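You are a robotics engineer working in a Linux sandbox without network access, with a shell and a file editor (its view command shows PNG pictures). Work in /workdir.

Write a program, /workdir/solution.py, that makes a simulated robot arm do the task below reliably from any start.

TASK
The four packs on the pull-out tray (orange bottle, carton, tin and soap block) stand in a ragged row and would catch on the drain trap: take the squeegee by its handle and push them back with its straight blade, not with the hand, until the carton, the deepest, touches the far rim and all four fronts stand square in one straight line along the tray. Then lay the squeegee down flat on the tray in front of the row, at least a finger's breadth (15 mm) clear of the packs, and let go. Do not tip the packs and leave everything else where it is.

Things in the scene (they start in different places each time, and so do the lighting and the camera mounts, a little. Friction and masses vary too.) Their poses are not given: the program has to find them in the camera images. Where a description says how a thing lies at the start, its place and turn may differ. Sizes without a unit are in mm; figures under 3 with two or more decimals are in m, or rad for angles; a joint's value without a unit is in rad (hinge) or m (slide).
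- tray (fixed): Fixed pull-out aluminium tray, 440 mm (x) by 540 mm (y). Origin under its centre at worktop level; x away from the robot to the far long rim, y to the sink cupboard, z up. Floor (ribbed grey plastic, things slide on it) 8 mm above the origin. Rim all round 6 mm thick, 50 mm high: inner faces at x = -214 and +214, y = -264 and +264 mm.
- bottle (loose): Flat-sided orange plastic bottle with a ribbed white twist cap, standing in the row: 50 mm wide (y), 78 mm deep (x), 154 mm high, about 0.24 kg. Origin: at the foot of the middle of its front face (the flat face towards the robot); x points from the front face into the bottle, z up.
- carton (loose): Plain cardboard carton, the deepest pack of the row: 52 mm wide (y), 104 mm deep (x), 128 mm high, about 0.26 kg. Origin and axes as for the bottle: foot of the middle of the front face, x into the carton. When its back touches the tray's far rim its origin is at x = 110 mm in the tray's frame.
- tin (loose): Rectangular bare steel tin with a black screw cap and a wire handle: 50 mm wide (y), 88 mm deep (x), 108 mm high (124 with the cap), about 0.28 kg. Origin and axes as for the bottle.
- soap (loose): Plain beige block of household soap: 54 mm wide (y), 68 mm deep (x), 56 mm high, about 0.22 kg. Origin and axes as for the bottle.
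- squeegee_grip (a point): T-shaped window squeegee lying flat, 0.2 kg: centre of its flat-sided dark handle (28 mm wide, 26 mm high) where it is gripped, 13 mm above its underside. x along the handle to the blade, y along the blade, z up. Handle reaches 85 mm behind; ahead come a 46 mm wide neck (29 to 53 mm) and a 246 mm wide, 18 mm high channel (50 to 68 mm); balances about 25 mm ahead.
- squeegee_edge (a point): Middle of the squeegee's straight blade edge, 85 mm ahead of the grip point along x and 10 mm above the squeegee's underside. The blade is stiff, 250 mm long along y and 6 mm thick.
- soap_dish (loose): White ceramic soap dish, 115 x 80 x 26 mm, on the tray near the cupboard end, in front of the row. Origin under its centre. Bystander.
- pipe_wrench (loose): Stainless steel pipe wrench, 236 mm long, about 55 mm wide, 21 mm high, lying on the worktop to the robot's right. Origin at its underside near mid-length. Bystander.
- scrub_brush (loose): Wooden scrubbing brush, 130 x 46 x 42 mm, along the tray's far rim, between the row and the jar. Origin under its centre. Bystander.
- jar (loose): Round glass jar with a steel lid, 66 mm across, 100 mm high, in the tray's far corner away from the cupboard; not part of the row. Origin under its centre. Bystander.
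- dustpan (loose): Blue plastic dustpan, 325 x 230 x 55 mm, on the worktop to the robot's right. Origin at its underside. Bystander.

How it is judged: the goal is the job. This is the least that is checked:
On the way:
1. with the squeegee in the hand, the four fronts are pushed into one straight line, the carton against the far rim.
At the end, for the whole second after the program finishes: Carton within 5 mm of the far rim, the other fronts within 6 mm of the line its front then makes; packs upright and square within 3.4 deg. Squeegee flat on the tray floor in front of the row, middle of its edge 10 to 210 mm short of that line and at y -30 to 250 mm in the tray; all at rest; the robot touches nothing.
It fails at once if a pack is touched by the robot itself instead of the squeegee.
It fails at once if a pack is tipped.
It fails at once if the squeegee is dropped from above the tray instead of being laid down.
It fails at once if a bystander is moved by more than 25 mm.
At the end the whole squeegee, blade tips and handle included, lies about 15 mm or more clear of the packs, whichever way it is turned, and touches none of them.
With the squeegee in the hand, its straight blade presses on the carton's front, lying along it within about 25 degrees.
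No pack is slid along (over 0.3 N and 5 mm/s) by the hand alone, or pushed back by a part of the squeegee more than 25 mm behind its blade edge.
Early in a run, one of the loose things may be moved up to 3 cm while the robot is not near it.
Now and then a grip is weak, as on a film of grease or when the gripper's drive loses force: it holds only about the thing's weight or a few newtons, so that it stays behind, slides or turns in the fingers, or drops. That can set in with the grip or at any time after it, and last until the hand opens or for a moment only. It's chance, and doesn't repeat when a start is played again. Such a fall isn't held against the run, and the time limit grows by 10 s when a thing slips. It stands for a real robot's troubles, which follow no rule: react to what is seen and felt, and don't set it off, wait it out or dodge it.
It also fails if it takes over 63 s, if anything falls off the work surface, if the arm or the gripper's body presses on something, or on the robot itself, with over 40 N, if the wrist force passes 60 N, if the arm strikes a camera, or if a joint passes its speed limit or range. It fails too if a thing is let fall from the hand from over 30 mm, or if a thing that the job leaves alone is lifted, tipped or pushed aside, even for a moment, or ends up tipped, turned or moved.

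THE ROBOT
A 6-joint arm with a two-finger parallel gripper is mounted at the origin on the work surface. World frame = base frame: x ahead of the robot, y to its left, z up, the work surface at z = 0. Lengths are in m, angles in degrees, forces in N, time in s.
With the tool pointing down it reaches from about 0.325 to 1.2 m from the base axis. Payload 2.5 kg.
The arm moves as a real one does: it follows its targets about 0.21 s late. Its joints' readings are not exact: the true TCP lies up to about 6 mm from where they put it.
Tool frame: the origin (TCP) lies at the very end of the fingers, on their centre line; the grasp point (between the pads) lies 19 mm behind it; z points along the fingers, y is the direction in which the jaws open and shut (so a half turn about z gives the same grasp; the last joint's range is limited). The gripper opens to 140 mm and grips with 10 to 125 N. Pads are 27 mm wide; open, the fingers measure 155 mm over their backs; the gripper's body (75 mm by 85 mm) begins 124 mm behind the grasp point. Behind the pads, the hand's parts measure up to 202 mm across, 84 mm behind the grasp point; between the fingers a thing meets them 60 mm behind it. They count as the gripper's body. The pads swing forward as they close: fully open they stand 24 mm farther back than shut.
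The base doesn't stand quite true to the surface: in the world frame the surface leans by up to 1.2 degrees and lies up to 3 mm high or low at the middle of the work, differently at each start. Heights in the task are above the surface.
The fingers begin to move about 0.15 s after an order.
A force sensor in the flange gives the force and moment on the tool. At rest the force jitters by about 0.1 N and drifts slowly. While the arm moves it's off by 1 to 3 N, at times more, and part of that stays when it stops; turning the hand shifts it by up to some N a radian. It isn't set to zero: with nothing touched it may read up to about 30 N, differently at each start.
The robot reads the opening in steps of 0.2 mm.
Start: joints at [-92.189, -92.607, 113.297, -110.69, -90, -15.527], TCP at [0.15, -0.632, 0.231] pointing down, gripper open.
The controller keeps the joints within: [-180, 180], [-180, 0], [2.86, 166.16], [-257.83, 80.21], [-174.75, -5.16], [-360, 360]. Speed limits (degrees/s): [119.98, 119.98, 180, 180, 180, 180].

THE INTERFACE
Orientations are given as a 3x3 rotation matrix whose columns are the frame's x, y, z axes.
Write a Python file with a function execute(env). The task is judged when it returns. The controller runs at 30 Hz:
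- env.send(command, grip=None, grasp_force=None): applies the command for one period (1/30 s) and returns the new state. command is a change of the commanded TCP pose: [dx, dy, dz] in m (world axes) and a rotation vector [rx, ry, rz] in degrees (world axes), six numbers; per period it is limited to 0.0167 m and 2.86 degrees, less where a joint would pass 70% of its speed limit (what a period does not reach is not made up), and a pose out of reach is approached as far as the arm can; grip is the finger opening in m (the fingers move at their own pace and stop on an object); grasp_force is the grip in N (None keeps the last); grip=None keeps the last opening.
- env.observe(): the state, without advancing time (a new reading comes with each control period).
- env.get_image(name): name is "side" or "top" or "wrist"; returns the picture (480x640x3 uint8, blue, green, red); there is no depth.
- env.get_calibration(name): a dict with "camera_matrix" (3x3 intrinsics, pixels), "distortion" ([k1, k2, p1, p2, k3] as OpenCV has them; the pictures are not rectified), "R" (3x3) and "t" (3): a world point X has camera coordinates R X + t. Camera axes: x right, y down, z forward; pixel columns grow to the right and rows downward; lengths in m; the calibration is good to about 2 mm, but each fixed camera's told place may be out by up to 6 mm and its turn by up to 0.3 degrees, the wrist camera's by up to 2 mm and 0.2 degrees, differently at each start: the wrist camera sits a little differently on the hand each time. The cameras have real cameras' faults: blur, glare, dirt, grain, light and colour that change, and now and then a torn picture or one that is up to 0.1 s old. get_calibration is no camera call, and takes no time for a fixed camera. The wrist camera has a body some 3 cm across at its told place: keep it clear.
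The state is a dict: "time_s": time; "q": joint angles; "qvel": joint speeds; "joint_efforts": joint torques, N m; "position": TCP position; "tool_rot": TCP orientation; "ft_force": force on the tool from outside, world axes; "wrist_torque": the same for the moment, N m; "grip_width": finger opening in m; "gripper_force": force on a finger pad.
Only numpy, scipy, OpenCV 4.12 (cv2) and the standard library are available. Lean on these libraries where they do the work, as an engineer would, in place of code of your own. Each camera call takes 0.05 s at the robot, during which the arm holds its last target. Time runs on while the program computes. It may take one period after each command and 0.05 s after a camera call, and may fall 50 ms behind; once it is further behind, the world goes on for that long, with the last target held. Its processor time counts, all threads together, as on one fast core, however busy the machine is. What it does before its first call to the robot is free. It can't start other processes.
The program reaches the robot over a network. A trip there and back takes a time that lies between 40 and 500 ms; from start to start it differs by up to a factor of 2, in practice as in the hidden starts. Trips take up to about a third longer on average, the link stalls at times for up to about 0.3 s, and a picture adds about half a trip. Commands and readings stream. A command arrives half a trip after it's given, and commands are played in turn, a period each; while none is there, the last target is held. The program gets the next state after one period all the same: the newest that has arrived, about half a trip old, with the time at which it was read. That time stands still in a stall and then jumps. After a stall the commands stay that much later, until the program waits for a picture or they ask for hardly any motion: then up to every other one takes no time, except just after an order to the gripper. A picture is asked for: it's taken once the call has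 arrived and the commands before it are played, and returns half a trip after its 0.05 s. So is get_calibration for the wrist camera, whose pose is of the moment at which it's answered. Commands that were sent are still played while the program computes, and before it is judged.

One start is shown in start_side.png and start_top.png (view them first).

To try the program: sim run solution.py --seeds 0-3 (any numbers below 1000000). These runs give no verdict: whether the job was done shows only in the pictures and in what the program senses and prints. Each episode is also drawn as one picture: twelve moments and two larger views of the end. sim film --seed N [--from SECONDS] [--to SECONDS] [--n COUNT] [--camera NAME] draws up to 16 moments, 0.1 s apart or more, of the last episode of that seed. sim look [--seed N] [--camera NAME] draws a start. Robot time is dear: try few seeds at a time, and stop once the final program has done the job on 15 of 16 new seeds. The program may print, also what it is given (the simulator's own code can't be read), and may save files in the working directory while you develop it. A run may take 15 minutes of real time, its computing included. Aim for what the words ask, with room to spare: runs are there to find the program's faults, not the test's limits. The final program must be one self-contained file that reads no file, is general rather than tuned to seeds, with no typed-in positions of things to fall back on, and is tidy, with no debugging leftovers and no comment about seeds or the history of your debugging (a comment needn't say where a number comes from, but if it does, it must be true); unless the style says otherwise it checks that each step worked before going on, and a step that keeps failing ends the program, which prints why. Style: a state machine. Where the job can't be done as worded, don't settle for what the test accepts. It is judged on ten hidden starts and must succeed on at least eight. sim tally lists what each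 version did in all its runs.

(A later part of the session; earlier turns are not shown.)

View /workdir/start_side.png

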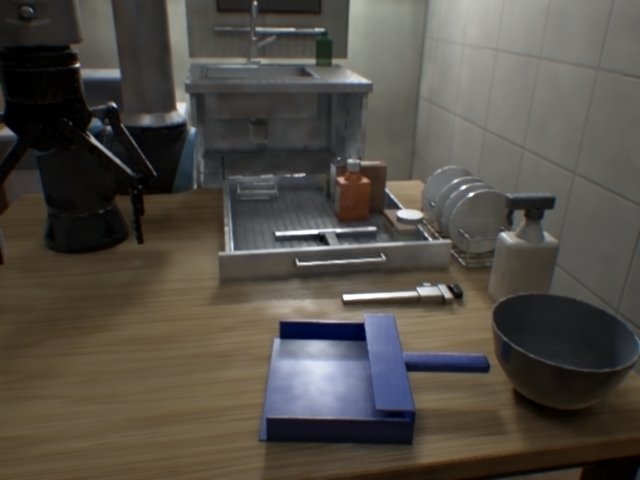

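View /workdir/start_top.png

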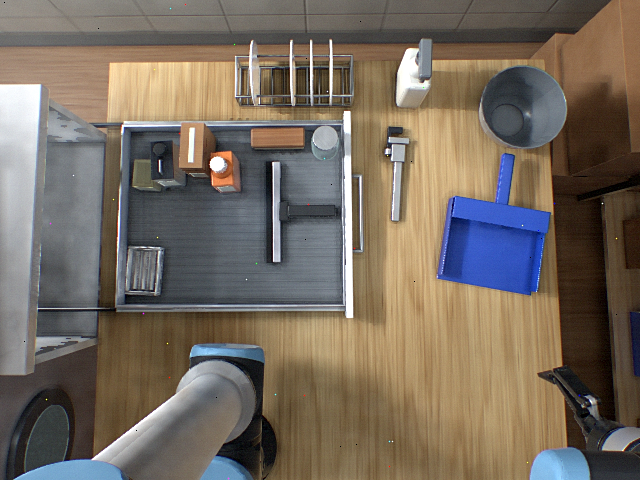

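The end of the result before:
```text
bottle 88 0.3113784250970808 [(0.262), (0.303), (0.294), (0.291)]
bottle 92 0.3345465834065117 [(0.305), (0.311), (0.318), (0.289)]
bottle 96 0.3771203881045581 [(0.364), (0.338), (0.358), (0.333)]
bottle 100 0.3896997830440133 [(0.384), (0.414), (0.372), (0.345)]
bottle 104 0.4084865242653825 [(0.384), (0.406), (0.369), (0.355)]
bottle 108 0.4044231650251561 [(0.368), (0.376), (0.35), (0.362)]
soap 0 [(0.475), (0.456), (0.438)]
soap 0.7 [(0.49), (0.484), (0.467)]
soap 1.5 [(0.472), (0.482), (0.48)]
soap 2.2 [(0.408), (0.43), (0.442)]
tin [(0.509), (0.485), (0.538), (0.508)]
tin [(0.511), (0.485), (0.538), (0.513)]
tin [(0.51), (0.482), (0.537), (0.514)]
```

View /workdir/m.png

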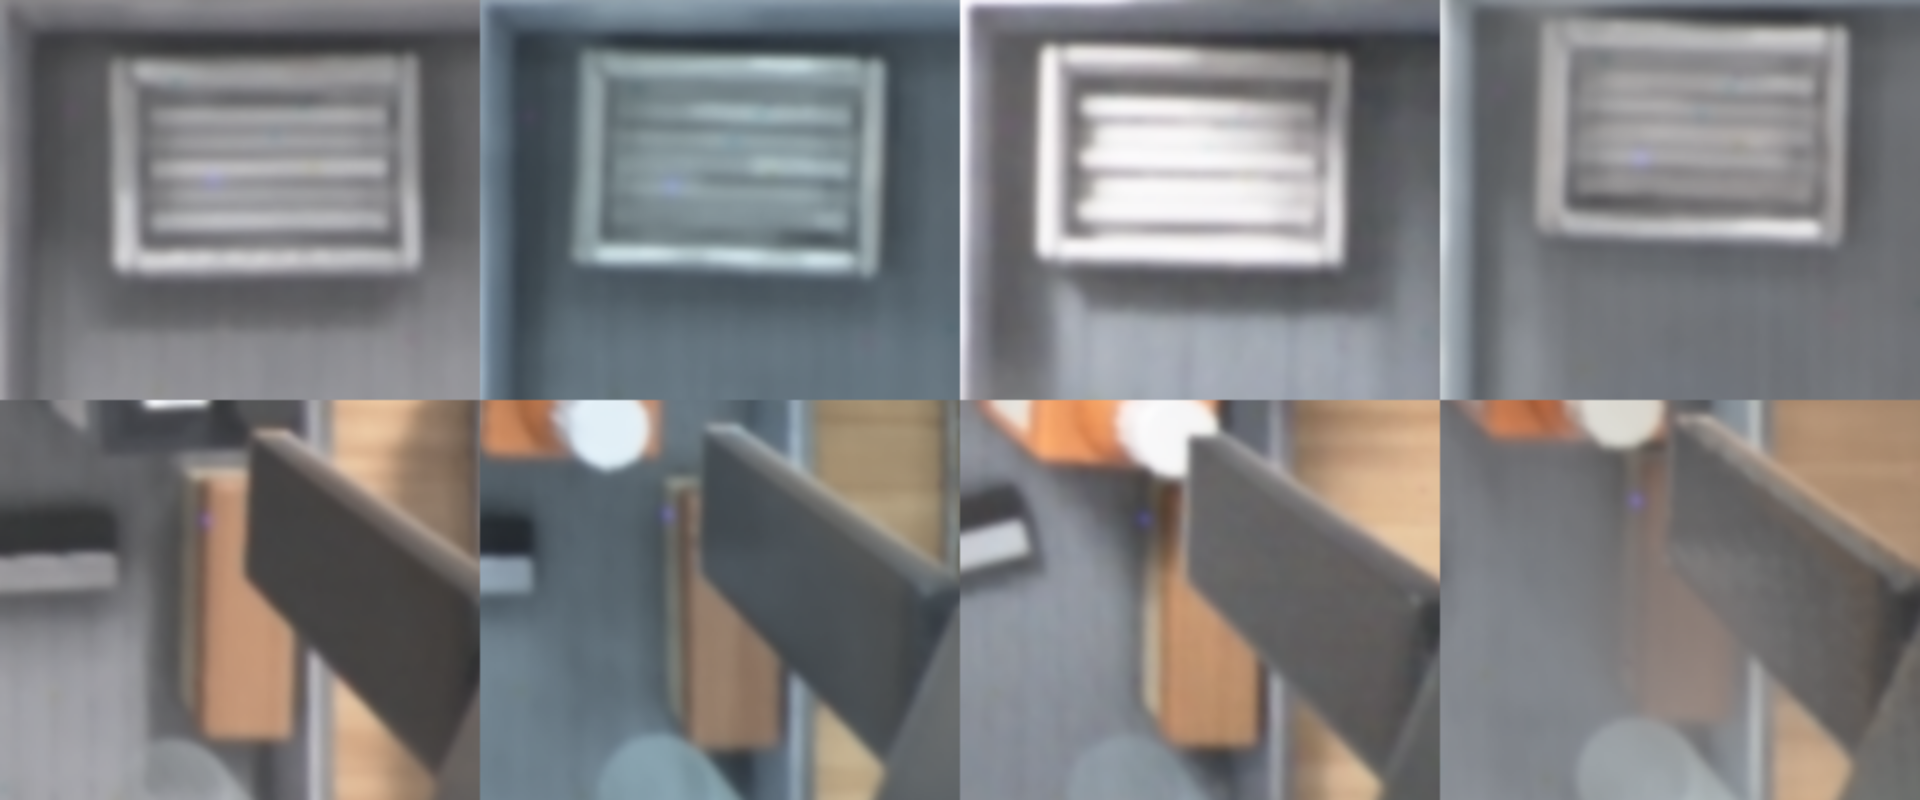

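```bash
cd /workdir; cat > solution.py <<'E'
"""Square a row of four packs against a tray's far rim with a squeegee, then lay the squeegee down.

The top camera finds the tray; the wrist camera then measures the tray, the packs, the soap dish and
the squeegee by fitting edge models. The squeegee is carried just above the floor, the last
millimetres of the push and of the laying down are made by feel, and a last look checks the result.

Poses are 4x4 transforms. The "hand" frame is the tool frame turned so that z is up. The "floor" frame
is the tray's frame raised to its floor. The squeegee's frame lies on its underside, below the grip point.
"""
import itertools
from collections import Counter, namedtuple

import cv2
import numpy as np
from numpy.linalg import inv, norm
from scipy.optimize import least_squares
from scipy.spatial.transform import Rotation

MM = 1e-3
RATE = 30
TIME_LIMIT = 63.0

FLOOR_HEIGHT = 8 * MM
TRAY_HALF = np.array([214, 264]) * MM
ROW_LINE = 110 * MM             # the fronts, once the carton touches the far rim
FAR_STRIP = 70 * MM             # along the far rim, left to the brush and the jar
BLADE_AHEAD = 85 * MM
BLADE_HALF = 125 * MM
PIVOT_AHEAD = 46 * MM           # centre of the smallest circle round the squeegee

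OPEN_WIDE = 140 * MM
OPEN_ON_HANDLE = 60 * MM
HANDLE_READING = (21 * MM, 30 * MM)
GRIP_FORCE = 80.0
GRIP_AHEAD = 5 * MM             # of the grip point, towards the balance point
TIP_HEIGHT = 5.5 * MM           # of the finger tips above the floor when gripping
HOVER_HEIGHT = 65 * MM
SAFE_HEIGHT = 190 * MM          # finger tips clear the tallest pack
CARRY_HEIGHT = 8 * MM
FEEL_DISTANCE = 9 * MM          # the end of the push, made by feel
LAY_GAP = 40 * MM               # from the row to the blade of the laid squeegee
MIN_REACH = 0.335
MAX_TRIES = 3
MAX_GRIPS = 5


class StepFailed(Exception):
    """A step did not work; the state machine decides whether to try again."""


class GripLost(StepFailed):
    """The squeegee moved in the fingers, or left them."""


# -------------------------------------------------------------------- geometry

def pose(x=0.0, y=0.0, z=0.0, yaw=0.0, pitch=0.0, roll=0.0):
    """Transform from a position (m) and yaw, pitch and roll (degrees)."""
    T = np.eye(4)
    T[:3, :3] = Rotation.from_euler("ZYX", [yaw, pitch, roll], degrees=True).as_matrix()
    T[:3, 3] = x, y, z
    return T


def yaw_of(T):
    return np.degrees(np.arctan2(T[1, 0], T[0, 0]))


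def apply(T, points):
    return np.asarray(points) @ T[:3, :3].T + T[:3, 3]


def difference(start, end):
    """The shift (m) and rotation vector (degrees) from one pose to another, in world axes."""
    turn = Rotation.from_matrix(end[:3, :3] @ start[:3, :3].T)
    return np.r_[end[:3, 3] - start[:3, 3], turn.as_rotvec(degrees=True)]


def corners(x0, x1, y0, y1):
    return np.array([[x0, y0, 0], [x1, y0, 0], [x1, y1, 0], [x0, y1, 0]]) * MM


# ----------------------------------------------------------------- edge models

Edge = namedtuple("Edge", "start end polarity weight")
Pack = namedtuple("Pack", "depth width top colour edges")


def edge(x0, y0, x1, y1, z, polarity=0, weight=1.0):
    """A level edge, in mm. Polarity +1: brighter on its left, -1: on its right, 0: either."""
    return Edge(np.array([x0, y0, z]) * MM, np.array([x1, y1, z]) * MM, polarity, weight)


def loop(points, z, polarity, weight):
    return [edge(*a, *b, z, polarity, weight) for a, b in zip(points, np.roll(points, -1, 0))]


def rectangle(x0, x1, y0, y1, z, polarity=0, weight=1.0):
    """Edges at y0, x1, y1 and x0, with the inside on their left."""
    return loop([(x0, y0), (x1, y0), (x1, y1), (x0, y1)], z, polarity, weight)


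def ring(x, radius, z, polarity=0, weight=1.0):
    angles = np.arange(8) * np.pi / 4
    return loop(np.c_[x + radius * np.cos(angles), radius * np.sin(angles)], z, polarity, weight)


def pack(depth, width, top, colour, marks=(), bevel=0.0):
    """Sizes in mm; `colour` is log(red/green) and log(green/blue) of the top, against the grey floor."""
    half = width / 2
    outline = rectangle(bevel, depth - bevel, bevel - half, half - bevel, top) + [edge(0, -half, 0, half, 0)]
    return Pack(depth, width, top, np.array(colour), outline + list(marks))


RIM_FROM_AFAR = rectangle(-214, 214, -264, 264, 42, -1) + [edge(-220, 270, 220, 270, 42)]
TRAY = (rectangle(-214, 214, -264, 264, 42, -1, 1.5)                # rim, inner top
        + rectangle(-220, 220, -270, 270, 42, 0, 0.7)[1:]           # rim, outer top
        + rectangle(-214, 214, -264, 264, 0, 0, 0.7)                # foot of the rim
        + [edge(x, -260, x, 260, 30) for x in (-232.5, 232.5)])     # slide rails
SQUEEGEE_HEAD = [
    edge(85, -125, 85, 125, 13, -1),                                                # black blade
    edge(68, -125, 85, -125, 13, -1, 2), edge(68, 125, 85, 125, 13, 1, 2),
    edge(68, -123, 68, 123, 18, 1, 1.5),                                            # bright channel
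    edge(50, -123, 50, -25, 18, -1), edge(50, 25, 50, 123, 18, -1),
    edge(50, -123, 68, -123, 18, 1, 3), edge(50, 123, 68, 123, 18, -1, 3)]
SQUEEGEE = SQUEEGEE_HEAD + [edge(-85, 14, 29, 14, 26, 1, 0.5), edge(-85, -14, 29, -14, 26, -1, 0.5)]
DISH = rectangle(-57.5, 57.5, -40, 40, 26, 1)
PACKS = {
    "bottle": pack(78, 50, 102, (0.38, 0.27), ring(39, 17, 154, 1, 0.7)),
    "carton": pack(104, 52, 128, (0.19, 0.24), rectangle(10.5, 93.5, -7, 7, 128, 1)),
    "tin": pack(88, 50, 108, (0.0, 0.0), rectangle(14, 43, -2.5, 2.5, 116, 1, 2)[::2]),
    "soap": pack(68, 54, 55, (0.06, 0.22), bevel=0.8),
}
# What the wide open hand hides of the wrist camera's picture, in pixels.
HAND_OUTLINE = [(0, 340), (100, 340), (105, 308), (145, 308), (188, 265), (215, 265), (215, 335),
                (195, 375), (245, 415), (315, 448), (470, 448), (520, 415), (540, 385), (482, 325),
                (485, 265), (515, 265), (590, 330), (640, 335), (640, 480), (0, 480)]


# ---------------------------------------------------------------------- vision

class View:
    """An undistorted picture with the pose of its camera."""

    def __init__(self, image, calibration, camera_from_world, hidden=None):
        self.K = np.asarray(calibration["camera_matrix"], float)
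        self.camera_from_world = camera_from_world
        image = cv2.undistort(cv2.medianBlur(image, 3), self.K, np.asarray(calibration["distortion"], float))
        self.image = image.astype(np.float32) + 20
        self.log = np.log(self.image)
        self.valid = np.zeros(image.shape[:2], np.uint8)
        self.valid[4:-4, 4:-4] = 1
        if hidden is not None:
            cv2.fillPoly(self.valid, [np.int32(hidden)], 0)

    def project(self, frame, points):
        p = apply(self.camera_from_world @ frame, points) @ self.K.T
        return p[..., :2] / p[..., 2:]

    def plan(self, frame, z, corner, size, step):
        """Log colour of a frame's plane at height z as a map (columns x, rows y), and where it is seen."""
        P = self.K @ (self.camera_from_world @ frame)[:3]
        H = P @ np.array([[step, 0, corner[0]], [0, step, corner[1]], [0, 0, z], [0, 0, 1]])
        pixels_per_cell = step * self.K[0, 0] / abs(H[2] @ [size[0] / 2, size[1] / 2, 1])
        smooth = cv2.GaussianBlur(self.log, (0, 0), max(0.5, 0.5 * pixels_per_cell))
        flags = cv2.WARP_INVERSE_MAP | cv2.INTER_LINEAR
        return (cv2.warpPerspective(smooth, H, size, flags=flags, borderMode=cv2.BORDER_REPLICATE),
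                cv2.warpPerspective(self.valid, H, size, flags=flags))


def camera_pose(calibration):
    T = np.eye(4)
    T[:3, :3], T[:3, 3] = calibration["R"], calibration["t"]
    return T


def edge_points(e, spacing):
    n = max(2, round(norm(e.end - e.start) / spacing))
    return e.start + np.outer((np.arange(n) + 0.5) / n, e.end - e.start)


def edge_strength(slope, polarity):
    """Strength of an edge, from the slopes of the three colours across it."""
    mean = np.full(3, 1 / 3, np.float32)
    return polarity * (slope @ mean) if polarity else np.sqrt((slope * slope) @ mean)


class Search:
    """The support (up to 1) that a picture gives an edge model at each yaw, y and x of a grid."""

    def __init__(self, view, frame, model, x_range, y_range, yaws, step, spacing):
        self.frame, self.yaws = frame, yaws
        self.xs, self.ys = (np.arange(low, high + step / 2, step) for low, high in (x_range, y_range))
        nx, ny = len(self.xs), len(self.ys)
        pad = int(max(norm(p[:2]) for e in model for p in (e.start, e.end)) / step) + 2
        corner = self.xs[0] - pad * step, self.ys[0] - pad * step
        slopes = {}
        for z in {e.start[2] for e in model}:
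            plan, seen = view.plan(frame, z, corner, (nx + 2 * pad, ny + 2 * pad), step)
            slopes[z] = [cv2.Sobel(plan, -1, dx, 1 - dx, scale=1 / 8) * seen[..., None] for dx in (1, 0)]
        samples = [edge_points(e, spacing) for e in model]
        self.score = np.zeros((len(yaws), ny, nx), np.float32)
        for layer, yaw in zip(self.score, yaws):
            turn = pose(yaw=yaw)[:2, :2]
            for e, points in zip(model, samples):
                along = turn @ (e.end - e.start)[:2] / norm(e.end - e.start)
                cells = np.rint(points[:, :2] @ turn.T / step).astype(int) + pad
                (c0, r0), (c1, r1) = cells.min(0), cells.max(0) + (nx, ny)
                gx, gy = (g[r0:r1, c0:c1] for g in slopes[e.start[2]])
                strength = edge_strength(cv2.addWeighted(gx, -along[1], gy, along[0], 0), e.polarity)
                support = e.weight * strength / (np.abs(strength) + 0.05)
                for c, r in cells - (c0, r0):
                    layer += support[r:r + ny, c:c + nx]
        self.score /= sum(e.weight * len(points) for e, points in zip(model, samples))

    def best(self):
        k, j, i = np.unravel_index(self.score.argmax(), self.score.shape)
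        return self.frame @ pose(self.xs[i], self.ys[j], 0, self.yaws[k])


def find_edges(view, centre, tangent, normal, polarity, reach):
    """For short pieces of edge in the picture: the shift (pixels) to the real edge, and its strength."""
    offsets = np.arange(-reach - 1.5, reach + 1.6, 0.5)
    grid = (centre[:, None, None] + offsets[:, None, None] * normal[:, None, None]
            + np.linspace(-1, 1, 7)[:, None] * tangent[:, None, None])
    grid = np.float32(grid).reshape(len(centre), -1, 2)
    seen = cv2.remap(view.valid, grid, None, cv2.INTER_NEAREST).all(1)
    profile = cv2.remap(view.image, grid, None, cv2.INTER_LINEAR).reshape(len(centre), -1, 7, 3).mean(2)
    profile /= profile.mean((1, 2), keepdims=True) + 1
    slope, offsets = (profile[:, 4:] - profile[:, :-4]) / 2, offsets[3:-3]
    strength = np.where(polarity[:, None], polarity[:, None] * edge_strength(slope, 1), edge_strength(slope, 0))
    before, middle, after = strength[:, :-2], strength[:, 1:-1], strength[:, 2:]
    peaks = np.where((middle >= before) & (middle > after), middle, 0)
    k = (peaks * np.exp(-(offsets / reach) ** 2)).argmax(1)
    before, middle, after, peak = (a[np.arange(len(k)), k] for a in (before, middle, after, peaks))
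    found = seen & (peak > 0.012)
    shift = offsets[k] + 0.25 * (after - before) / np.maximum(2 * middle - before - after, 1e-6)
    return np.where(found, shift, 0), np.where(found, peak, 0), seen


def refine(view, start, model, freedom, spacing, reaches=(4, 2.5, 2)):
    """Fit an edge model to a picture; returns the pose and its support (0 to 1).

    `freedom` is the expected spread of x, y, z, yaw, pitch and roll about `start`; 0 holds one fixed."""
    pieces = [(p, (e.end - e.start) / norm(e.end - e.start), e.polarity, e.weight)
              for e in model for p in edge_points(e, spacing)]
    points, along, polarity, weight = map(np.array, zip(*pieces))
    left = np.cross([0, 0, 1], along)
    basis = np.diag(freedom)[np.flatnonzero(freedom)]

    def pixels(v, shifted=0.0):
        return view.project(start @ pose(*(v @ basis)), points + shifted)

    def misfit(v):
        return np.sum((pixels(v) - centre) * normal, 1) - shift

    v = np.zeros(len(basis))
    for reach in reaches:
        centre = pixels(v)
        tangent = pixels(v, along * 0.35 * spacing) - centre
        normal = tangent[:, ::-1] * [1, -1] / norm(tangent, axis=1, keepdims=True)
        normal *= np.sign(np.sum(normal * (pixels(v, left * MM) - centre), 1))[:, None]
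        shift, strength, seen = find_edges(view, centre, tangent, normal, polarity, reach)
        trust = weight * strength / (strength + 0.036)
        v = least_squares(lambda v: np.r_[np.sqrt(trust) * misfit(v), 0.5 * v], v,
                          loss="cauchy", f_scale=0.7, max_nfev=8).x
    support = np.sum(trust * np.exp(-(misfit(v) / 1.2) ** 2)) / max(weight[seen].sum(), weight.sum() / 2)
    return start @ pose(*(v @ basis)), support


def checked(name, fit, least):
    placed, support = fit
    if support < least:
        raise StepFailed(f"cannot make out the {name} (edge support {support:.2f})")
    return placed


def locate_tray(view):
    """The floor frame, roughly, from the top camera."""
    start = Search(view, pose(z=FLOOR_HEIGHT), RIM_FROM_AFAR, (0.3, 0.8), (-0.3, 0.25),
                   np.arange(-8, 8.1), 3 * MM, 30 * MM).best()
    return checked("tray", refine(view, start, RIM_FROM_AFAR, [0.01, 0.01, 0, 2, 0, 0], 30 * MM), 0.3)


def measure_tray(view, rough):
    """The floor frame with its lean. The rim's parallel edges look alike, so several heights are tried."""
    fits = []
    for z in np.linspace(-9, 9, 5) * MM:
        start = Search(view, rough @ pose(z=z), TRAY, (-0.024, 0.024), (-0.024, 0.024),
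                       np.arange(-1, 1.1, 0.5), 2 * MM, 40 * MM).best()
        fits.append(refine(view, start, TRAY, [0.01, 0.01, 0.005, 1, 1, 1], 20 * MM, (3, 3, 2, 2)))
    return checked("tray's rim", max(fits, key=lambda fit: fit[1]), 0.3)


def locate_squeegee(view, floor, x_range, y_range, yaws):
    start = Search(view, floor, SQUEEGEE, x_range, y_range, yaws, 4 * MM, 20 * MM).best()
    return measure_squeegee(view, start)


def measure_squeegee(view, start):
    fit = refine(view, start, SQUEEGEE_HEAD, [0.01, 0.01, 0.01, 3, 0, 0], 8 * MM, (8, 6, 3, 2))
    return checked("squeegee", fit, 0.3)


def locate_dish(view, floor):
    start = Search(view, floor, DISH, (-0.17, 0.03), (0.06, 0.24), np.arange(-30, 31, 5), 3 * MM, 15 * MM).best()
    return checked("soap dish", refine(view, start, DISH, [0.01, 0.01, 0, 5, 0, 0], 12 * MM), 0.3)


def locate_packs(view, floor):
    """The packs' poses in the floor frame, by their edges and the colour of their tops."""
    step = 2 * MM
    grey = np.median(view.plan(floor, 0, (-0.15, -0.1), (50, 60), 4 * MM)[0], (0, 1))
    searches = {}
    for name, p in PACKS.items():
        search = Search(view, floor, p.edges, (-0.03, TRAY_HALF[0] + (6 - p.depth) * MM), (-0.06, 0.246),
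                        np.arange(-12, 12.1, 3), step, 12 * MM)
        top, _ = view.plan(floor, p.top * MM, (search.xs[0] + p.depth * MM / 2, search.ys[0]),
                           (len(search.xs), len(search.ys)), step)
        off_colour = norm(np.diff(top - grey)[..., ::-1] - p.colour, axis=2) / (0.08 + 0.15 * norm(p.colour))
        window = round(p.depth * MM / step), round(p.width * MM / step)
        search.score += 0.3 * cv2.blur(np.exp(-off_colour ** 2 / 2), window)
        searches[name] = search
    packs = {}
    for name in ("carton", "bottle", "soap", "tin"):    # the most distinct first; each takes its place
        fit = refine(view, searches[name].best(), PACKS[name].edges, [0.005, 0.005, 0, 4, 0, 0], 10 * MM, (3, 2, 2))
        packs[name] = inv(floor) @ checked(name, fit, 0.22)
        for search in searches.values():
            search.score[:, np.abs(search.ys - packs[name][1, 3]) < 42 * MM] = 0
    return packs


# -------------------------------------------------------------------- planning

def footprint(name, placed):
    p = PACKS[name]
    return apply(placed, corners(0, p.depth, -p.width / 2, p.width / 2))


def row_extent(packs):
    """The x of the row's nearest corner, and the y at which the blade best spans the row."""
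    points = np.vstack([footprint(*item) for item in packs.items()])
    ys = [placed[1, 3] for placed in packs.values()]
    return points[:, 0].min(), min((min(ys) + max(ys)) / 2, TRAY_HALF[1] - BLADE_HALF - 10 * MM)


def row_faults(packs):
    """What is wrong with the row, beyond what the camera can tell apart."""
    carton = packs["carton"][0, 3]
    faults = [f"the carton is {(ROW_LINE - carton) / MM:.1f} mm off the rim"] if ROW_LINE - carton > 4 * MM else []
    for name, placed in packs.items():
        if abs(placed[0, 3] - carton) > 5 * MM:
            faults.append(f"the {name} is {(placed[0, 3] - carton) / MM:+.1f} mm off the line")
        if abs(yaw_of(placed)) > 3.4:
            faults.append(f"the {name} is turned by {yaw_of(placed):.1f} degrees")
    return faults


class FloorPlan:
    """Free space on the tray floor. A place of the squeegee is its pivot's x and y, and its yaw."""

    STEP = 2 * MM
    BODY = np.vstack([edge_points(e, 10 * MM) for e in rectangle(50, 85, -125, 125, 0)
                      + rectangle(-85, 50, -14, 14, 0) + rectangle(-10, 20, -24, 24, 0)]
                     + [corners(50, 85, -125, 125)]) @ [1, 1j, 0] - PIVOT_AHEAD

    def __init__(self, floor, packs, dish):
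        self.base = inv(floor)[:2, 3] @ [1, 1j]
        self.front, self.middle = row_extent(packs)
        free = np.zeros(self.cells(TRAY_HALF)[::-1] + 1, np.uint8)
        free[1:-1, 1:-round(FAR_STRIP / self.STEP)] = 1
        for shape in [footprint(*item) for item in packs.items()] + [apply(dish, corners(-58, 58, -40, 40))]:
            cv2.fillConvexPoly(free, self.cells(shape[:, :2]), 0)
        inside, outside = (cv2.distanceTransform(m, cv2.DIST_L2, 5) for m in (free, 1 - free))
        self.room = (inside - outside) * self.STEP

    def cells(self, xy):
        return np.int32(np.rint((xy + TRAY_HALF) / self.STEP))

    def clearance(self, places):
        """The room round the squeegee at each place; the limit of the arm's reach counts as an obstacle."""
        pivot, turn = places[:, :2] @ [1, 1j], np.exp(1j * np.radians(places[:, 2]))
        body = pivot[:, None] + turn[:, None] * self.BODY
        grid = np.float32((np.dstack([body.real, body.imag]) + TRAY_HALF) / self.STEP)
        room = cv2.remap(self.room, grid, None, cv2.INTER_LINEAR, borderMode=cv2.BORDER_REPLICATE).min(1)
        reach = np.abs(pivot + turn * (GRIP_AHEAD - PIVOT_AHEAD) - self.base) - MIN_REACH
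        return np.minimum(room, reach + 15 * MM)

    def route(self, squeegee):
        """Places that lead from the squeegee's pose to the front of the row, with the most room."""
        start = np.r_[apply(squeegee, [PIVOT_AHEAD, 0, 0])[:2], yaw_of(squeegee)]
        routes = []
        for gap in np.array([12, 24, 36]) * MM:
            goal = [self.front - gap - BLADE_AHEAD + PIVOT_AHEAD, self.middle, 0]
            if abs(start[2]) < 15:
                routes += [[start, goal], [start, [goal[0], start[1], 0], goal]]
            for x, y in itertools.product(np.arange(-0.08, 0.03, 0.015), np.arange(-0.13, 0.0, 0.02)):
                routes.append([start, [x, y, start[2]], [x, y, 0], goal])

        def legs(route):
            for a, b in zip(route, route[1:]):
                length = norm(np.subtract(b, a) * [1, 1, np.radians(BLADE_HALF)])
                yield length, self.clearance(np.linspace(a, b, int(length / (10 * MM)) + 2))

        def cost(route):
            return sum(length * (1 + np.mean((np.maximum(35 * MM - room, 0) / (6 * MM)) ** 3))
                       for length, room in legs(route))

        least = min(self.clearance(start[None])[0] - 3 * MM, 5 * MM)
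        for route in sorted(routes, key=cost):
            if min(room.min() for _, room in legs(route)) >= least:
                return route[1:]
        raise StepFailed("no clear way for the squeegee to the front of the row")


# ------------------------------------------------------------------------- arm

class Arm:
    """Smooth and guarded moves of the hand frame, the gripper and the wrist camera."""

    def __init__(self, env):
        self.env = env
        self.state = env.observe()
        self.target = self.hand
        self.lens = env.get_calibration("wrist")
        self.camera_from_hand = camera_pose(self.lens) @ self.hand
        self.held_width = None      # the opening on the handle, while the grip is watched

    @property
    def hand(self):
        T = np.eye(4)
        T[:3, :3], T[:3, 3] = self.state["tool_rot"] * np.array([1, -1, -1]), self.state["position"]
        return T

    @property
    def force(self):
        return np.array(self.state["ft_force"])

    def step(self, change=np.zeros(6), grip=None, grasp_force=None):
        self.state = self.env.send(change, grip, grasp_force)
        self.target[:3, 3] += change[:3]
        self.target[:3, :3] = Rotation.from_rotvec(change[3:], degrees=True).as_matrix() @ self.target[:3, :3]
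        if self.held_width is not None:
            if abs(self.state["grip_width"] - self.held_width) > 1.5 * MM:
                raise GripLost("the opening of the fingers changed")
            if self.state["gripper_force"] < 0.3 * GRIP_FORCE:
                raise GripLost("the grip lost its force")

    def move(self, goal, speed=0.3, turn_speed=75.0, grip=None, force_limit=25.0):
        """Move in a straight line with eased ends; stop and give way if something is in the way."""
        change = difference(self.target, goal)
        cruise = max(1, int(np.ceil(RATE * max(norm(change[:3]) / speed, norm(change[3:]) / turn_speed))))
        shares = np.convolve(np.ones(cruise), np.hanning(15)[1:-1])
        free = self.force
        for share in shares / shares.sum():
            self.step(change * share, grip)
            if norm(self.force - free) > force_limit:
                self.give_way(change[:3])
                raise StepFailed("the hand met an obstacle")

    def give_way(self, heading):
        back = self.hand[:3, 3] - 2 * MM * heading / max(norm(heading), 1e-9) - self.target[:3, 3]
        n = int(norm(back) / (12 * MM)) + 1
        for _ in range(n):
            self.step(np.r_[back / n, 0, 0, 0])
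        self.settle()

    def settle(self):
        """Wait for the arm to reach its target. If it stops short, take up the pose it has reached."""
        for _ in range(2 * RATE):
            self.step()
            error = difference(self.hand, self.target)
            if norm(error[:3]) < 0.4 * MM and norm(error[3:]) < 0.06:
                return True
        self.target = self.hand
        return False

    def reach(self, goal, **options):
        for _ in range(2):
            self.move(goal, **options)
            if self.settle():
                return
        raise StepFailed("the arm does not reach its target")

    def feel(self, direction, distance, threshold, lead):
        """Creep on until the force against the hand rises by `threshold`; returns whether it did.

        The arm is stiff and late, so the target is kept no more than `lead` ahead of the measured pose."""
        start, free, touched = self.hand[:3, 3], self.force, False
        for _ in range(12 * RATE):
            touched = (free - self.force) @ direction > threshold
            if touched or (self.hand[:3, 3] - start) @ direction > distance:
                break
            ahead = (self.target[:3, 3] - self.hand[:3, 3]) @ direction
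            self.step(np.r_[direction * np.clip(lead - ahead, 0, lead / 7), 0, 0, 0])
        ahead = (self.target[:3, 3] - self.hand[:3, 3]) @ direction
        self.step(np.r_[-direction * (ahead + 0.2 * MM), 0, 0, 0])
        self.settle()
        return touched

    def set_fingers(self, opening):
        """Open or close, and wait until the fingers are there or squeeze something."""
        self.held_width = None
        done = 0
        for _ in range(2 * RATE):
            self.step(grip=opening, grasp_force=GRIP_FORCE)
            squeezing = opening == 0 and self.state["gripper_force"] > 0.7 * GRIP_FORCE
            done += squeezing or abs(self.state["grip_width"] - opening) < 3 * MM
            if done > 4:
                return True
        return False

    def look(self, hidden=None):
        image = self.env.get_image("wrist")
        self.state = self.env.observe()
        return View(image, self.lens, self.camera_from_hand @ inv(self.hand), hidden)


# --------------------------------------------------------------- state machine

class Job:
    """Each state is a method that returns the next state, or None at the end."""

    def __init__(self, env):
        self.env, self.arm = env, Arm(env)
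        self.floor = None           # in the world
        self.squeegee = None        # in the world, as last seen
        self.in_hand = None         # the squeegee in the hand frame, while it is held
        self.packs = self.dish = None       # in the floor frame
        self.carry_height = CARRY_HEIGHT
        self.row_touched = False    # since the packs were last measured
        self.row_done = False
        self.grips = 0

    def run(self):
        state, failures = self.find_tray, Counter()
        while state:
            try:
                state = state()
            except StepFailed as error:
                name = state.__name__
                failures[name] += 1
                print(f"{self.arm.state['time_s']:.1f} s, {name}: {error}")
                if failures[name] >= MAX_TRIES:
                    print(f"Giving up: {name} keeps failing.")
                    state = self.abandon if self.in_hand is not None and state != self.abandon else None
                elif self.in_hand is not None:
                    state = self.recover
                elif state != self.find_tray and state != self.verify:
                    state = self.survey

    # Helpers

    def height(self):
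        return (inv(self.floor) @ self.arm.target)[2, 3]

    def rise(self, height):
        if self.height() < height - MM:
            self.arm.move(pose(z=height - self.height()) @ self.arm.target)

    def look_over_tray(self):
        """From high above the tray, measure all that is on it."""
        self.rise(SAFE_HEIGHT)
        self.arm.reach(self.floor @ pose(-0.035, 0.035, 0.385, yaw=90, pitch=-5), grip=OPEN_WIDE)
        view = self.arm.look(HAND_OUTLINE)
        self.floor = measure_tray(view, self.floor)
        self.packs, self.row_touched = locate_packs(view, self.floor), False
        self.dish = inv(self.floor) @ locate_dish(view, self.floor)
        self.squeegee = locate_squeegee(view, self.floor, (-0.16, 0.1), (-0.22, 0.16), np.arange(-45, 151, 3))

    def check_hold(self):
        """Measure the squeegee in the hand; it must be where it was, or the grip has slipped."""
        for _ in range(2):
            view = self.arm.look()
            try:
                self.squeegee = measure_squeegee(view, self.arm.hand @ self.in_hand)
            except StepFailed:
                continue
            now = inv(self.arm.hand) @ self.squeegee
            moved = inv(self.in_hand) @ now
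            if norm(moved[:2, 3]) < 4 * MM and abs(moved[2, 3]) < 4 * MM and abs(yaw_of(moved)) < 1.5:
                self.in_hand = now
                return
        raise GripLost("the squeegee moved in the fingers")

    def hand_for(self, x, y, yaw=0.0, ahead=BLADE_AHEAD):
        """The hand pose that carries the point `ahead` of the squeegee's grip point to x, y on the tray."""
        return self.floor @ pose(x, y, self.carry_height, yaw) @ pose(-ahead) @ inv(self.in_hand)

    def blade(self):
        """The middle of the blade's edge in the floor frame, as last seen."""
        return inv(self.floor) @ self.squeegee @ pose(BLADE_AHEAD)

    def put_down(self):
        """Lower the squeegee until the floor carries it, and let go."""
        self.arm.held_width = None
        self.arm.settle()
        if self.arm.state["grip_width"] > HANDLE_READING[0]:
            if not self.arm.feel(-self.floor[:3, 2], self.height() + 8 * MM, 4.0, 0.9 * MM):
                raise StepFailed("the floor is not felt under the squeegee")
        if not self.arm.set_fingers(OPEN_ON_HANDLE):
            raise StepFailed("the fingers do not open")
        self.squeegee, self.in_hand = self.arm.hand @ self.in_hand, None

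    # States

    def find_tray(self):
        calibration = self.env.get_calibration("top")
        self.floor = locate_tray(View(self.env.get_image("top"), calibration, camera_pose(calibration)))
        return self.survey

    def survey(self):
        self.look_over_tray()
        return self.approach

    def approach(self):
        """Hover over the handle and measure the squeegee from close by."""
        if self.grips >= MAX_GRIPS:
            print("Giving up: the squeegee cannot be kept in the hand.")
            return None
        seen = inv(self.floor) @ self.squeegee
        x, y, yaw = seen[0, 3], seen[1, 3], yaw_of(seen)
        above = self.floor @ pose(x, y, 0, yaw)
        if self.height() > SAFE_HEIGHT:
            self.arm.move(above @ pose(z=SAFE_HEIGHT), grip=OPEN_ON_HANDLE)
        self.arm.reach(above @ pose(z=HOVER_HEIGHT), grip=OPEN_ON_HANDLE)
        self.squeegee = locate_squeegee(self.arm.look(), self.floor, (x - 0.06, x + 0.06), (y - 0.06, y + 0.06),
                                        yaw + np.arange(-30, 31, 2))
        found = inv(above) @ self.squeegee
        if abs(found[2, 3]) > 12 * MM:
            raise StepFailed("the squeegee does not lie on the floor")
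        if norm(found[:2, 3]) > 12 * MM or abs(yaw_of(found)) > 5:
            self.grips += 0.5
            return self.approach
        self.carry_height = CARRY_HEIGHT + max(found[2, 3], 0)
        return self.grasp

    def grasp(self):
        self.grips += 1
        goal = self.squeegee @ pose(GRIP_AHEAD, 0, TIP_HEIGHT)
        self.arm.move(goal @ pose(z=30 * MM), speed=0.15)
        self.arm.reach(goal, speed=0.06, force_limit=12)
        self.in_hand = inv(self.arm.hand) @ self.squeegee
        closed = self.arm.set_fingers(0)
        if not (closed and HANDLE_READING[0] < self.arm.state["grip_width"] < HANDLE_READING[1]):
            raise GripLost("the fingers did not close firmly on the handle")
        self.squeegee = measure_squeegee(self.arm.look(), self.squeegee)
        self.in_hand = inv(self.arm.hand) @ self.squeegee
        self.arm.held_width = self.arm.state["grip_width"]
        return self.lift

    def lift(self):
        self.arm.reach(pose(z=CARRY_HEIGHT) @ self.arm.target, speed=0.05)
        self.check_hold()
        return self.withdraw if self.row_done else self.carry

    def carry(self):
        """Turn the squeegee where there is room, and bring it in front of the row."""
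        for x, y, yaw in FloorPlan(self.floor, self.packs, self.dish).route(inv(self.floor) @ self.squeegee):
            self.arm.reach(self.hand_for(x, y, yaw, PIVOT_AHEAD), speed=0.18, turn_speed=70, force_limit=12)
            self.check_hold()
        return self.push

    def push(self):
        """Push the packs nearly home, and check that the blade is still square."""
        self.row_touched = True
        front, middle = row_extent(self.packs)
        stop = ROW_LINE - FEEL_DISTANCE
        if front < stop:
            self.arm.move(self.hand_for(front - 5 * MM, middle), speed=0.08, force_limit=15)
        self.arm.reach(self.hand_for(stop, middle), speed=0.03, force_limit=18)
        self.check_hold()
        if abs(yaw_of(self.blade())) > 0.25:
            self.arm.reach(self.hand_for(stop, middle), speed=0.01, turn_speed=3, force_limit=15)
        return self.seat

    def seat(self):
        """Push on by feel until the carton meets the far rim."""
        touched = self.arm.feel(self.floor[:3, 0], FEEL_DISTANCE + 7 * MM, 8.0, 0.7 * MM)
        self.check_hold()
        blade = self.blade()
        if not touched:
            raise StepFailed("the carton is not felt to meet the rim")
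        if ROW_LINE - blade[0, 3] > 6 * MM or abs(yaw_of(blade)) > 1.2:
            raise StepFailed("the blade stopped short of the line, or askew")
        self.row_done = True
        return self.withdraw

    def withdraw(self):
        self.arm.reach(self.hand_for(ROW_LINE - LAY_GAP, row_extent(self.packs)[1]), speed=0.08, force_limit=12)
        self.check_hold()
        return self.lay_down

    def lay_down(self):
        self.put_down()
        return self.verify

    def verify(self):
        """Look at the result; take up the squeegee again if that can mend it in the time left."""
        self.look_over_tray()
        faults = row_faults(self.packs)
        line = self.packs["carton"][0, 3]
        self.row_done = min(placed[0, 3] for placed in self.packs.values()) > ROW_LINE - 4.5 * MM
        lying = inv(self.floor) @ self.squeegee
        gap = line - apply(lying, corners(-85, 85, -125, 125))[:, 0].max()
        placed = gap > 20 * MM and abs(lying[2, 3]) < 8 * MM
        if not placed:
            faults.append(f"the squeegee lies {gap / MM:.0f} mm from the row, {lying[2, 3] / MM:.0f} mm up")
        if not faults:
            print(f"Done: the row is square at the rim and the squeegee lies {gap / MM:.0f} mm clear of it.")
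            return None
        print("Not right: " + "; ".join(faults) + ".")
        time_needed = 14 if self.row_done else 23
        if (self.row_done and placed) or self.arm.state["time_s"] + time_needed > TIME_LIMIT:
            print("Stopping: another go cannot mend this, or not in time.")
            return None
        return self.approach

    def recover(self):
        """Put the squeegee down, clear of the packs, to take a fresh grip."""
        self.arm.held_width = None
        if self.row_touched:
            self.arm.move(self.arm.target @ pose(-15 * MM), speed=0.08)
        self.put_down()
        self.rise(HOVER_HEIGHT)
        if self.row_touched:
            return self.verify if self.row_done else self.survey
        return self.approach

    def abandon(self):
        self.put_down()
        self.rise(SAFE_HEIGHT)
        return None


def execute(env):
    Job(env).run()
E
cat > mkdev.py <<'E'
import sys
s=open('solution.py').read()
s+='''

import pickle, functools
np.set_printoptions(precision=1,suppress=True,linewidth=220)
LOG={'img':[],'ticks':[]}
def _c(T): return np.r_[T[:3,3]*1e3,Rotation.from_matrix(T[:3,:3]).as_euler('ZYX',degrees=True)]
_checked=checked; SUP=[]
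def checked(n,fit,l):
    SUP.append('%s %.2f'%(n[:4],fit[1])); return _checked(n,fit,l)
def _wrap(n):
    f=getattr(Job,n)
    @functools.wraps(f)
    def g(self):
        LOG['state']=n
        try: return f(self)
        finally:
            o='%5.1f %-8s'%(self.arm.state['time_s'],n)
            if n in('survey','verify') and self.packs: o+=' floor %s dish %s\\n        '%(_c(self.floor),_c(self.dish)[[0,1,3]])+' '.join('%s %s'%(k,_c(p)[[0,1,3]]) for k,p in self.packs.items())+'\\n       '
            if self.squeegee is not None: o+=' blade %s'%_c(self.blade())[:4]
            if self.in_hand is not None: o+=' inhand %s w %.1f'%(_c(self.in_hand)[:4],self.arm.state['grip_width']*1e3)
            print(o,' '.join(SUP)); SUP.clear()
    setattr(Job,n,g)
for n in 'find_tray survey approach grasp lift carry push seat withdraw lay_down verify recover abandon'.split(): _wrap(n)
_step=Arm.step
def step(self,*a,**k):
    try: _step(self,*a,**k)
    finally: LOG['ticks'].append((LOG.get('state'),self.state,self.target.copy()))
Arm.step=step
_V=View.__init__
def vi(self,*a):
    LOG['img'].append((LOG.get('state'),)+a); _V(self,*a)
View.__init__=vi
def execute(env):
    j=Job(env)
    try: j.run()
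    finally:
        LOG['floor']=j.floor; k=int(abs(env.get_calibration('top')['t'][0])*1e5); print('log',k)
        pickle.dump(LOG,open('d/r%d.pkl'%k,'wb'))
'''
open('dev.py','w').write(s)
E
python3 mkdev.py; cat > t7.py <<'E'
from solution import *
import pickle,glob,time
np.set_printoptions(precision=3,suppress=True)
for f in sorted(glob.glob('d/q*.pkl')):
    D=pickle.load(open(f,'rb')); V=lambda k,h=None:View(*D[k][:2],camera_pose(D[k][1]),h)
    t=time.time();F=locate_tray(V('top')); w=V('s',HAND_OUTLINE); F=measure_tray(w,F); P=locate_packs(w,F); d=inv(F)@locate_dish(w,F)
    S=inv(F)@locate_squeegee(w,F,(-0.16, 0.1), (-0.22, 0.16), np.arange(-45, 151, 3)); t1=time.time()
    pl=FloorPlan(F,P,d); r=pl.route(S); print(t1-t,time.time()-t1,d[:2,3],S[:2,3],yaw_of(S),row_extent(P),np.array(r))
    st=np.r_[apply(S,[.046,0,0])[:2],yaw_of(S)];r=[st]+r
    for a,b in zip(r,r[1:]): print('   ',(pl.clearance(np.linspace(a,b,14))*1e3).round())
E
python3 t7.py
```

```text
1.8270759582519531 0.1525876522064209 [-0.121  0.208] [ 0.005 -0.158] 92.44242174225968 (np.float64(0.06464079027485582), np.float64(0.11149884690152492)) [[-0.02  -0.09  92.442]
 [-0.02  -0.09   0.   ]
 [-0.01   0.111  0.   ]]
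    [18. 20. 22. 23. 25. 27. 29. 31. 32. 34. 36. 37. 35. 34.]
    [34. 38. 36. 35. 37. 40. 45. 53. 62. 66. 59. 54. 50. 49.]
    [49. 54. 53. 51. 50. 49. 49. 48. 47. 41. 38. 37. 36. 27.]
1.4012093544006348 0.0720665454864502 [-0.127  0.209] [-0.03  -0.157] 90.86862386688072 (np.float64(0.04898778060620025), np.float64(0.11272857527513362)) [[-0.035 -0.09  90.869]
 [-0.035 -0.09   0.   ]
 [-0.026  0.113  0.   ]]
    [22. 24. 25. 27. 28. 30. 32. 33. 35. 36. 38. 40. 39. 37.]
    [37. 43. 44. 48. 52. 56. 61. 68. 66. 59. 53. 50. 48. 44.]
    [44. 43. 43. 42. 41. 41. 40. 39. 39. 38. 37. 36. 36. 26.]
1.4406607151031494 0.0717775821685791 [-0.133  0.211] [-0.005 -0.163] 103.87004435011417 (np.float64(0.04924627963074609), np.float64(0.10861724365177741)) [[ -0.02   -0.11  103.87 ]
 [ -0.02   -0.11    0.   ]
 [ -0.026   0.109   0.   ]]
    [16. 17. 17. 18. 19. 19. 20. 21. 21. 22. 23. 23. 24. 24.]
    [24. 23. 23. 23. 27. 32. 40. 47. 56. 50. 41. 35. 31. 29.]
    [29. 42. 37. 35. 35. 33. 34. 34. 35. 35. 35. 36. 36. 30.]
1.2452208995819092 0.06778836250305176 [-0.126  0.221] [-0.069 -0.158] 85.73471344264199 (np.float64(0.05720046115632367), np.float64(0.12111028750729402)) [[-0.05  -0.09  85.735]
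 [-0.05  -0.09   0.   ]
 [-0.018  0.121  0.   ]]
    [21. 23. 24. 26. 28. 29. 31. 32. 33. 35. 36. 37. 38. 40.]
    [40. 42. 46. 51. 57. 64. 67. 57. 49. 43. 38. 34. 33. 33.]
    [33. 36. 38. 40. 43. 45. 48. 50. 46. 46. 44. 42. 34. 18.]
```

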